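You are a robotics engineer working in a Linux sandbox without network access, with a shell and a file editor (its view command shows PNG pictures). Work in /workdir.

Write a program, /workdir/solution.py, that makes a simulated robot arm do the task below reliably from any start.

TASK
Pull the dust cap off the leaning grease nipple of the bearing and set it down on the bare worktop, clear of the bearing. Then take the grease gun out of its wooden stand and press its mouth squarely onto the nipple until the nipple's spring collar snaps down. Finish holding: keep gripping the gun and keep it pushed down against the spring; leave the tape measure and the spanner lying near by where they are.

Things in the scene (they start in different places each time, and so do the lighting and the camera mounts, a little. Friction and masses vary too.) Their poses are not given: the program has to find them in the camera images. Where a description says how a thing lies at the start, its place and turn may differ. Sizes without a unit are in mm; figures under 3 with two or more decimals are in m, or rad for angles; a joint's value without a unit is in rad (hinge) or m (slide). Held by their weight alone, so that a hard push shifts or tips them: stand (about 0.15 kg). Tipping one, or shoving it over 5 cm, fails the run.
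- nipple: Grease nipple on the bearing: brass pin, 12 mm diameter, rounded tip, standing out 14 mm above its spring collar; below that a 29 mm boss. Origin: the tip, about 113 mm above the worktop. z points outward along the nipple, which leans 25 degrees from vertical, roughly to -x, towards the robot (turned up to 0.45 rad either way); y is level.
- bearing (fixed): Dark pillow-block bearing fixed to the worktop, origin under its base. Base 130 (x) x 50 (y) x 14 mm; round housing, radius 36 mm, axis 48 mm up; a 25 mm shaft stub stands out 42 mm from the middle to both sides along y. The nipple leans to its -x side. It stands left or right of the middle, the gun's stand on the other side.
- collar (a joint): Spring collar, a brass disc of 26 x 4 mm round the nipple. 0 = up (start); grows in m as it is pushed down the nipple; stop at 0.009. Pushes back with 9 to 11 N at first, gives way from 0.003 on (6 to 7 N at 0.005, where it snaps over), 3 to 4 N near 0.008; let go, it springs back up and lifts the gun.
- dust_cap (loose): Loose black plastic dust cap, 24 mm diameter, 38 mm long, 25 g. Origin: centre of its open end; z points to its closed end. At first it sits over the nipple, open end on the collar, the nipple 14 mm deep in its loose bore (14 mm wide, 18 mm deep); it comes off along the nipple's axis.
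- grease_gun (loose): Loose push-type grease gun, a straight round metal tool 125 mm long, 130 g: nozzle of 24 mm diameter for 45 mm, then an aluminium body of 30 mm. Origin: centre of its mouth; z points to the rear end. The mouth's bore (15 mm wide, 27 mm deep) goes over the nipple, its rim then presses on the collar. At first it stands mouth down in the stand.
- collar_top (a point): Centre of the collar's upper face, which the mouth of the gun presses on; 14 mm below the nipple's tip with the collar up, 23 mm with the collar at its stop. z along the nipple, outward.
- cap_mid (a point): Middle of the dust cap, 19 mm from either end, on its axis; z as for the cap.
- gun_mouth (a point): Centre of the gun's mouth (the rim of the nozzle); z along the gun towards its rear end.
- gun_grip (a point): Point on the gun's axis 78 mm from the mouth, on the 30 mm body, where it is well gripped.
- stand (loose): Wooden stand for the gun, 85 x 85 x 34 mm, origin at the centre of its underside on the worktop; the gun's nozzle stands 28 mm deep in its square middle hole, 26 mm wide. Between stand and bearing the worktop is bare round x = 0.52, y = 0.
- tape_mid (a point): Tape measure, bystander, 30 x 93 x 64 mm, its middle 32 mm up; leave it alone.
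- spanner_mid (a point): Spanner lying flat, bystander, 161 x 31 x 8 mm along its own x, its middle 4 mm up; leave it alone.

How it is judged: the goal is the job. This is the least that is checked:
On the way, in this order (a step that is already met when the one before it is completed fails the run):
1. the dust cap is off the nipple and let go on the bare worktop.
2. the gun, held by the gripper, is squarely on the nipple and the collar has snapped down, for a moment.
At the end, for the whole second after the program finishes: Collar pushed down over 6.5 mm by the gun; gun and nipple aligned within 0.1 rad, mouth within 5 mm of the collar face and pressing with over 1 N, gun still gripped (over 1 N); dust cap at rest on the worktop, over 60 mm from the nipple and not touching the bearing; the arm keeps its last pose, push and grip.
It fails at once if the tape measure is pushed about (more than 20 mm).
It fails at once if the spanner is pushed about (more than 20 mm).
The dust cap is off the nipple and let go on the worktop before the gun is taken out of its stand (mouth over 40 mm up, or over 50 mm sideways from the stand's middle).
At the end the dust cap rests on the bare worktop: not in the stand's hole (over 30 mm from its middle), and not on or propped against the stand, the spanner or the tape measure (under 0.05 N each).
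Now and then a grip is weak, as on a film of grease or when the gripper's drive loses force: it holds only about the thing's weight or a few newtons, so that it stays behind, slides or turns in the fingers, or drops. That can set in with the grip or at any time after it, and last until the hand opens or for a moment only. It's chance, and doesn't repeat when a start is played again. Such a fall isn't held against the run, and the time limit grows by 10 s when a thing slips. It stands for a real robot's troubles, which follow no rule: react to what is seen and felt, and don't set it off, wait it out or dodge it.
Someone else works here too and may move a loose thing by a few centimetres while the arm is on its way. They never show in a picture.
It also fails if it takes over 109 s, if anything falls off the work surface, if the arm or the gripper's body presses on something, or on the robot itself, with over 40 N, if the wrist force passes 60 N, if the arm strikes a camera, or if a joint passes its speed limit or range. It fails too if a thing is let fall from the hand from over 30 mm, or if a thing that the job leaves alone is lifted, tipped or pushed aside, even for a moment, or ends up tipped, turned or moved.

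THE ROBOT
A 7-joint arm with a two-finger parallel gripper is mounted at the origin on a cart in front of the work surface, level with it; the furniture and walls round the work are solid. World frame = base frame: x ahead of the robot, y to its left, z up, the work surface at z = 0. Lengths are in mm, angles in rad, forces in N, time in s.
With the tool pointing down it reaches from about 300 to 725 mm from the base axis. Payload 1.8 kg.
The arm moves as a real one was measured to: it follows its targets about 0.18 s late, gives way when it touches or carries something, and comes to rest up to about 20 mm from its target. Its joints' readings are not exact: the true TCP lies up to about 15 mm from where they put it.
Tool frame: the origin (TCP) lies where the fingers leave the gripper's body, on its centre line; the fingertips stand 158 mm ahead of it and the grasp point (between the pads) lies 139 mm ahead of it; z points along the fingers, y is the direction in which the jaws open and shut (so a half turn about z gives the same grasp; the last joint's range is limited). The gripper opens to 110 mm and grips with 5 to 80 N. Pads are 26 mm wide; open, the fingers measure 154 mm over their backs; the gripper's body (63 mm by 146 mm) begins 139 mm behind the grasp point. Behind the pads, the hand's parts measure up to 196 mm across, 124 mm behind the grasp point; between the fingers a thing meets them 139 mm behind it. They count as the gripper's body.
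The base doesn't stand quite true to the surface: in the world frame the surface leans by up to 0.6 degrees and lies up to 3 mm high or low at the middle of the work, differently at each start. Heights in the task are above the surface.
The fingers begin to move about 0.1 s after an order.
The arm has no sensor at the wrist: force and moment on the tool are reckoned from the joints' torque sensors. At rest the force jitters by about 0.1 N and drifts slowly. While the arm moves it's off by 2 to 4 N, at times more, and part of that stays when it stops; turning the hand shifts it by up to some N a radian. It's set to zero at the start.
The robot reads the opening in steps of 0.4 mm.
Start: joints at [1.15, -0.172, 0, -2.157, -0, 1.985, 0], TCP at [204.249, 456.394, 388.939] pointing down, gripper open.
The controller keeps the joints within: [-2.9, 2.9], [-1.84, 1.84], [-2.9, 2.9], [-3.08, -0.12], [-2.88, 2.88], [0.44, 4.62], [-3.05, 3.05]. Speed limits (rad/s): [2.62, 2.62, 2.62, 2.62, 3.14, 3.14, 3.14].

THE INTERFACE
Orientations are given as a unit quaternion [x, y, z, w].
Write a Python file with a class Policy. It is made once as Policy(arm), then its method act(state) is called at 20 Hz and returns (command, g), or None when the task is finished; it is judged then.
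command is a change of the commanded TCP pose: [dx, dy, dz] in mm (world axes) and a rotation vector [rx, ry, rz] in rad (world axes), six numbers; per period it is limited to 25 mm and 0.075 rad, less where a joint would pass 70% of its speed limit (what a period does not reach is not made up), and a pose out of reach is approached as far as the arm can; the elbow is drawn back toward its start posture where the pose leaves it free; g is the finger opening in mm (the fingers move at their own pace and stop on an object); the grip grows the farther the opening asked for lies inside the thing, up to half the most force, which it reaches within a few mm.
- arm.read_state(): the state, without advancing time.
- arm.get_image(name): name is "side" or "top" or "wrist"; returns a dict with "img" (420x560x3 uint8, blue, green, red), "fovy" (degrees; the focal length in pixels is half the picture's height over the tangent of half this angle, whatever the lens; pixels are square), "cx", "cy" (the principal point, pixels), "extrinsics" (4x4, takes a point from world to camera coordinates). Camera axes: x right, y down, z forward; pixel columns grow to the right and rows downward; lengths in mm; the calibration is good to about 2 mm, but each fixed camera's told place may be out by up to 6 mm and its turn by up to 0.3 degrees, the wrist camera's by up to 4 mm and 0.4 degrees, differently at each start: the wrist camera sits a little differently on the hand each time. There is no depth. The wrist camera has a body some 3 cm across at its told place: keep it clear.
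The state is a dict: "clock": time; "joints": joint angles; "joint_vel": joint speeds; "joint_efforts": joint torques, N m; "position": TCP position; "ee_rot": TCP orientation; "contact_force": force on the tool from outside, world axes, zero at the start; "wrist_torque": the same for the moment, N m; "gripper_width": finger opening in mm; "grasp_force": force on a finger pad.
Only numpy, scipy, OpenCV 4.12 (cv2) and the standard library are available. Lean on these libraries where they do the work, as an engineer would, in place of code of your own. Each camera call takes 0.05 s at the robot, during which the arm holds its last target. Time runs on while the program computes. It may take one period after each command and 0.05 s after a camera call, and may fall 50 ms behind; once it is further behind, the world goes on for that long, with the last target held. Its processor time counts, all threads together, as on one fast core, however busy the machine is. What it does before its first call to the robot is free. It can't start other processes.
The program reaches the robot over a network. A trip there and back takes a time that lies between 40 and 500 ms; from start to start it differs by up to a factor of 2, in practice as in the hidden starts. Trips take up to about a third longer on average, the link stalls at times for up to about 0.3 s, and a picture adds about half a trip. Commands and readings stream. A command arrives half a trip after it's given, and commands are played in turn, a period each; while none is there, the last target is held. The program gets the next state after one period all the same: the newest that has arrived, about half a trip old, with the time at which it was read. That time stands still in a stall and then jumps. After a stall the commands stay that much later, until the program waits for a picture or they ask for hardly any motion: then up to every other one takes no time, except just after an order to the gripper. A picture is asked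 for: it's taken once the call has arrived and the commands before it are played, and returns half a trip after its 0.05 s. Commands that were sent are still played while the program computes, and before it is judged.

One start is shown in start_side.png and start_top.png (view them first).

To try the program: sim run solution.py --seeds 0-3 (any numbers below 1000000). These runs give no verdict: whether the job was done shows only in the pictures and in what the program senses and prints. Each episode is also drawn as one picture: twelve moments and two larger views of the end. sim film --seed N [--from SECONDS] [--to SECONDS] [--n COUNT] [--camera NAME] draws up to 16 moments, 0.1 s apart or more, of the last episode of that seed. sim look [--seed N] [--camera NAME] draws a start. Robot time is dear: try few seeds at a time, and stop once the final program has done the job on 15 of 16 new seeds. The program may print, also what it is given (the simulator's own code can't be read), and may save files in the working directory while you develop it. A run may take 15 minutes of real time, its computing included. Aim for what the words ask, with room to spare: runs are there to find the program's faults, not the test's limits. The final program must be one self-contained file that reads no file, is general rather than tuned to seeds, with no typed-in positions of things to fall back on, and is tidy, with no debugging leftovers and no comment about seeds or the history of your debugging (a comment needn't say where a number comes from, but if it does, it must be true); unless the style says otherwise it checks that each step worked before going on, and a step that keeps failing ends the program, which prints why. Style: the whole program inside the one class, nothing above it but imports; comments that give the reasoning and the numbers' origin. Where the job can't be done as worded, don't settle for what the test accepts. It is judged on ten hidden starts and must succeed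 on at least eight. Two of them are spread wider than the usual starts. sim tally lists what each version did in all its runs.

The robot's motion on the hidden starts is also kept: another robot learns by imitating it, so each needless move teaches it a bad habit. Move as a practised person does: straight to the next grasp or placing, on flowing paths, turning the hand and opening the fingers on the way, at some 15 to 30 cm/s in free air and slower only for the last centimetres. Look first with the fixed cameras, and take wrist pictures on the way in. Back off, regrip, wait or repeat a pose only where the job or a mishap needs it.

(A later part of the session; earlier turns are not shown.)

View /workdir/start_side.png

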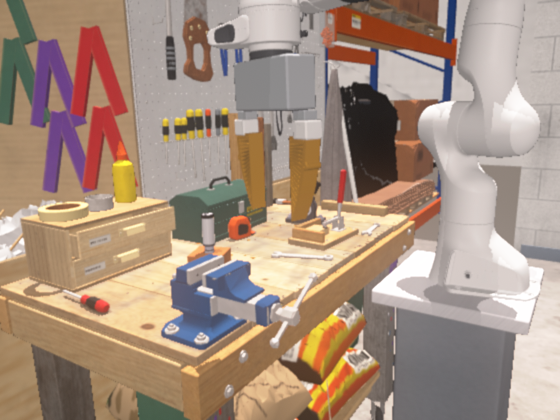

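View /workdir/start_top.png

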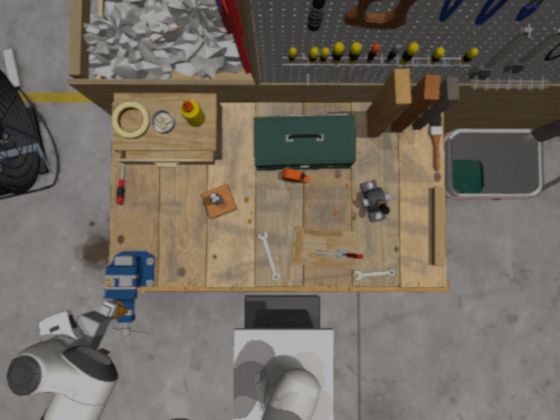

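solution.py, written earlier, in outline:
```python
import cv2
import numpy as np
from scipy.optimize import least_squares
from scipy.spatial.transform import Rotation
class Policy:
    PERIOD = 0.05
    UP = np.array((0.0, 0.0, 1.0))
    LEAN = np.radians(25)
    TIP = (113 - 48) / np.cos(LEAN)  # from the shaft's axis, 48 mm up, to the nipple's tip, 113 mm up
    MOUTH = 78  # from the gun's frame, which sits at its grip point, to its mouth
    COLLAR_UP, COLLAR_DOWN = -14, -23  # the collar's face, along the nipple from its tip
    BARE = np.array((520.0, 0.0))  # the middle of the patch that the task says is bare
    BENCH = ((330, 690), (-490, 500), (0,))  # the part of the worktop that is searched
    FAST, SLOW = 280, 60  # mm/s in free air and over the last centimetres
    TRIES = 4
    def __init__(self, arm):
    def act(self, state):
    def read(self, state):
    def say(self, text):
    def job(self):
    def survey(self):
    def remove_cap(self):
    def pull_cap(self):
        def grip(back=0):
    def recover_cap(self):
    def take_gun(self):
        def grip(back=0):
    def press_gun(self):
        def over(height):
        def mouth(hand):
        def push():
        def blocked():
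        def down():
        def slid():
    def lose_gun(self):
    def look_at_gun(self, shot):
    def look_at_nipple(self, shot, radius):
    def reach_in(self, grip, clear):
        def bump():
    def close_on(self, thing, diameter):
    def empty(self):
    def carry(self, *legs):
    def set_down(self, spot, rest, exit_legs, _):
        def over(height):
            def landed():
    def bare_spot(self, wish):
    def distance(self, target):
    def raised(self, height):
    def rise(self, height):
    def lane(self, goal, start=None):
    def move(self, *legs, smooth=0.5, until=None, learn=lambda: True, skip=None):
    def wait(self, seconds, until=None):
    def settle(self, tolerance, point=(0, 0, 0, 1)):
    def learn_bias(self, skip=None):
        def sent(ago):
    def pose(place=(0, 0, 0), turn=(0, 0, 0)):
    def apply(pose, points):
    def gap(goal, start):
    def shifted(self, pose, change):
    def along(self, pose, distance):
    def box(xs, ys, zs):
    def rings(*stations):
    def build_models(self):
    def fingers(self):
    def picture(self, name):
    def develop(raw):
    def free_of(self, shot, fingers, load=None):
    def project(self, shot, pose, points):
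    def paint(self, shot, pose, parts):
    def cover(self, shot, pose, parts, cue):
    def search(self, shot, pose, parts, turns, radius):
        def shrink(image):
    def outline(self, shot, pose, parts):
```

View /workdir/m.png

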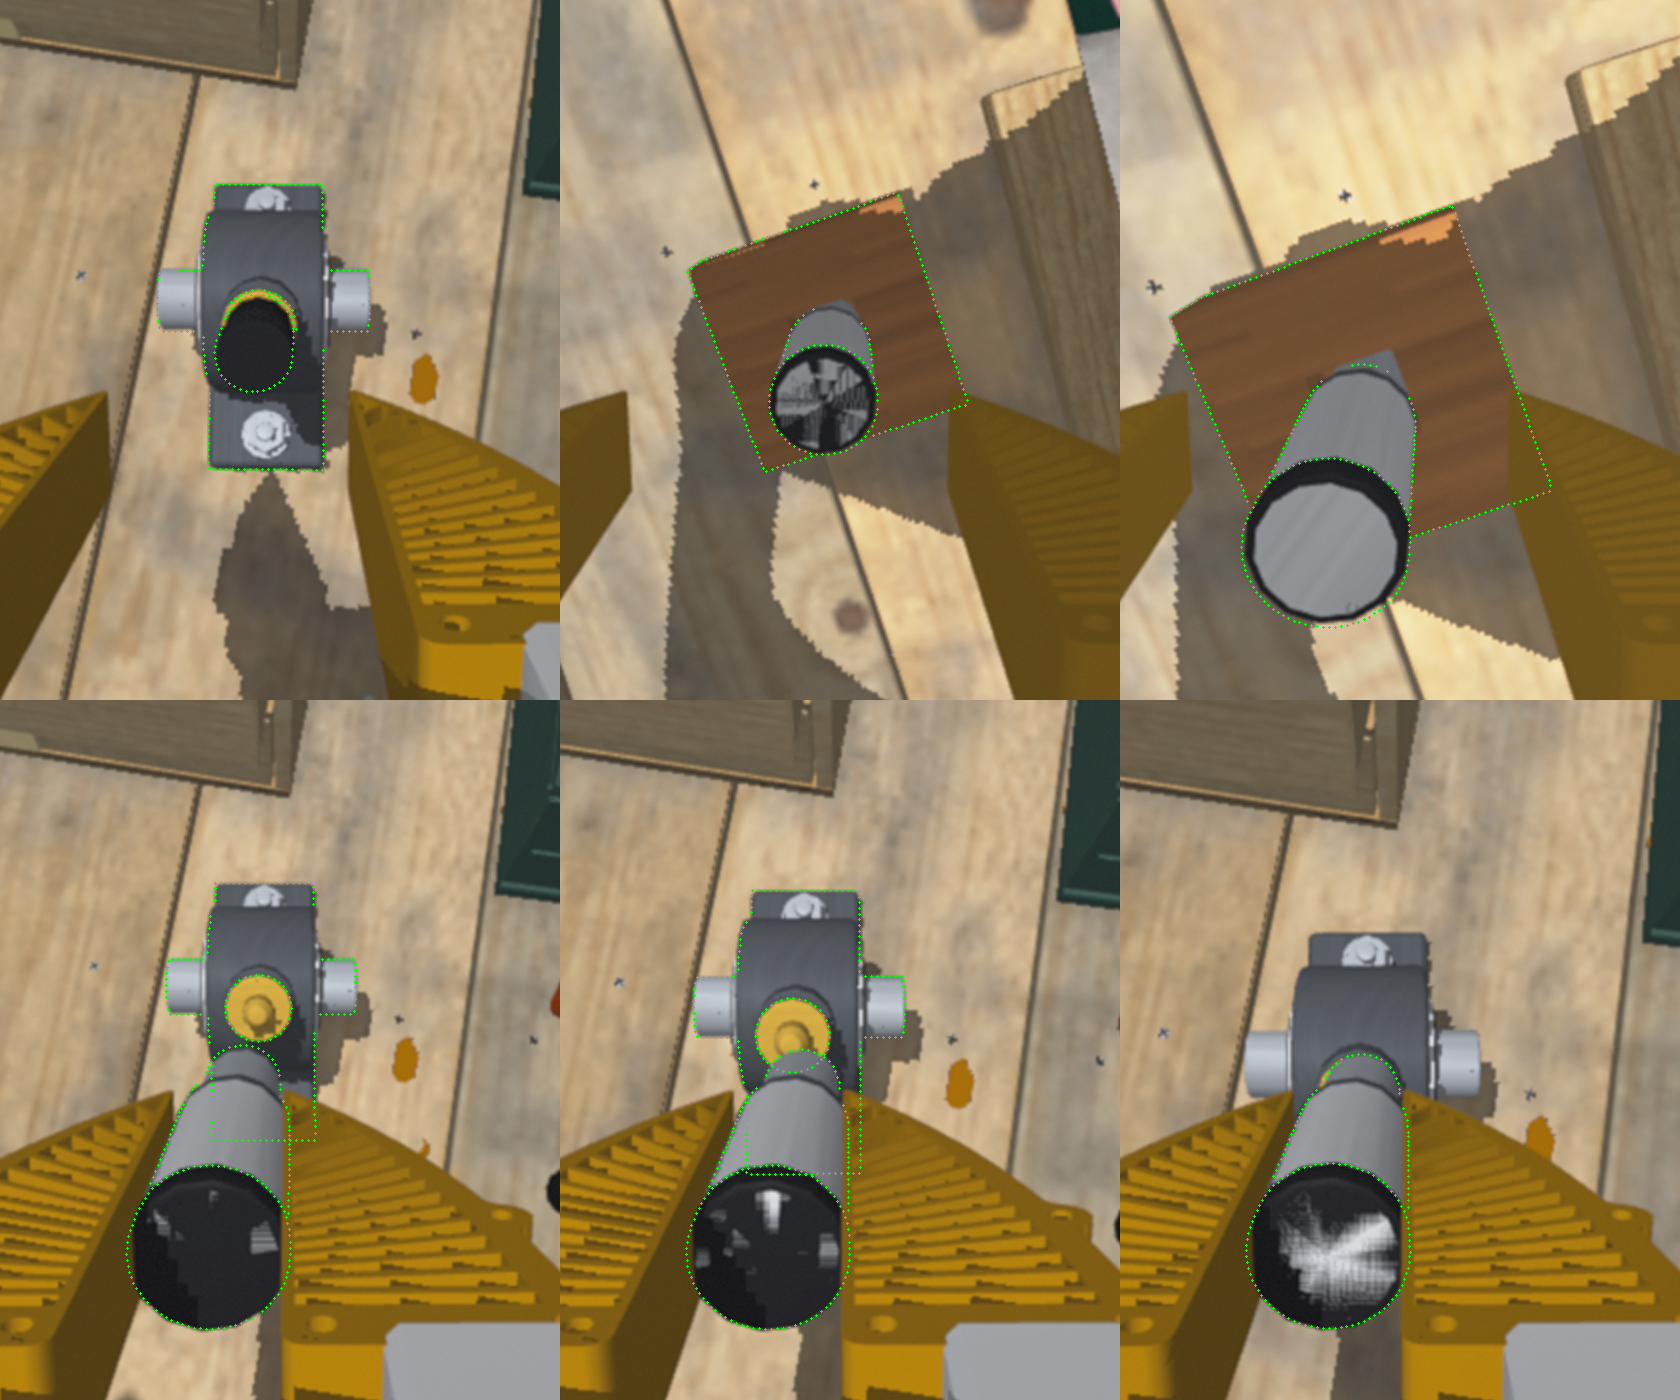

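```bash
cd /workdir; cat > t5.py <<'E'
import pickle,glob,numpy as np,cv2
from solution import Policy
from scipy.optimize import least_squares
np.set_printoptions(precision=2,suppress=True)
o=pickle.load(open(sorted(glob.glob('d/r_*'))[-1],'rb'));P=Policy(None)
for r,lo,hi,rt in((15.3,40,47,15.3),(14.8,39,47,13.8),(14.8,38,46,14.8),(15,39,45,15),(14.8,39,46,14.8),(14.6,39,46,14.6),(14.8,38,45,14.8),(15,38,45,15),(15,39,44,15)):
  body=[("grey",P.rings((14.8,-33),(14.8,44))),("dark",P.rings((r,lo),(r,hi-1),(rt,hi)))]
  out=[]
  for k,T0,(T,q),parts,E,K,hand,a,kw in o['fits']:
    if k<3 or parts[-1][0]!='dark':continue
    sh=P.develop(o['ims'][k][1]);sh['E']=E;sh['hand']=hand;P.width=o['ims'][k][2]['gripper_width']
    if len(parts)==4: sh['free']=P.free_of(sh,P.fingers());sh['free'][335:365,150:300]=1;pp=parts[:2]+body
    else: sh['free']=P.free_of(sh,P.fingers()[1:]);pp=parts[:1]+body
    T2,q=P.fit(sh,T,pp,*a);out.append(np.r_[(np.linalg.inv(hand)@T2)[[0,2],3],q])
  print(r,lo,hi,rt,*out)
E
python3 t5.py
```

```text
15.3 40 47 15.3 [ 1.78 94.71  1.  ] [-0.72  1.73  0.86] [-2.31  5.74  0.78] [-3.67  6.19  0.86] [-3.8   5.65  0.76]
14.8 39 47 13.8 [ 1.85 93.88  1.  ] [-0.46  0.88  0.97] [-0.91  0.54  0.78] [-2.14  0.9   0.86] [-2.31  0.33  0.75]
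14.8 38 46 14.8 [ 1.75 94.01  1.  ] [-0.64  1.11  0.97] [-1.41  1.81  0.8 ] [-2.64  2.06  0.86] [-2.84  1.48  0.77]
15 39 45 15 [ 1.7  94.06  1.  ] [-0.62  0.85  0.97] [-1.69  0.33  0.77] [-2.15  0.46  0.85] [-2.46  0.08  0.75]
14.8 39 46 14.8 [ 1.85 93.88  1.  ] [-0.46  0.88  0.97] [-0.9   0.53  0.78] [-2.14  0.9   0.86] [-2.31  0.34  0.75]
14.6 39 46 14.6 [ 1.92 93.58  1.  ] [-0.27  0.41  0.97] [-1.05 -0.95  0.81] [-1.53 -0.82  0.86] [-1.8  -1.43  0.77]
14.8 38 45 14.8 [ 1.69 93.79  1.  ] [-0.61  0.54  0.98] [-1.58 -0.19  0.79] [-2.06 -0.11  0.87] [-2.24 -0.69  0.77]
15 38 45 15 [ 1.62 94.15  1.  ] [-0.82  1.12  0.98] [-1.49  1.27  0.8 ] [-2.64  1.55  0.85] [-2.85  1.07  0.75]
15 39 44 15 [ 1.65 93.82  1.  ] [-0.58  0.47  0.97] [-1.39 -1.67  0.78] [-1.59 -1.68  0.84] [-1.9  -1.99  0.75]
```

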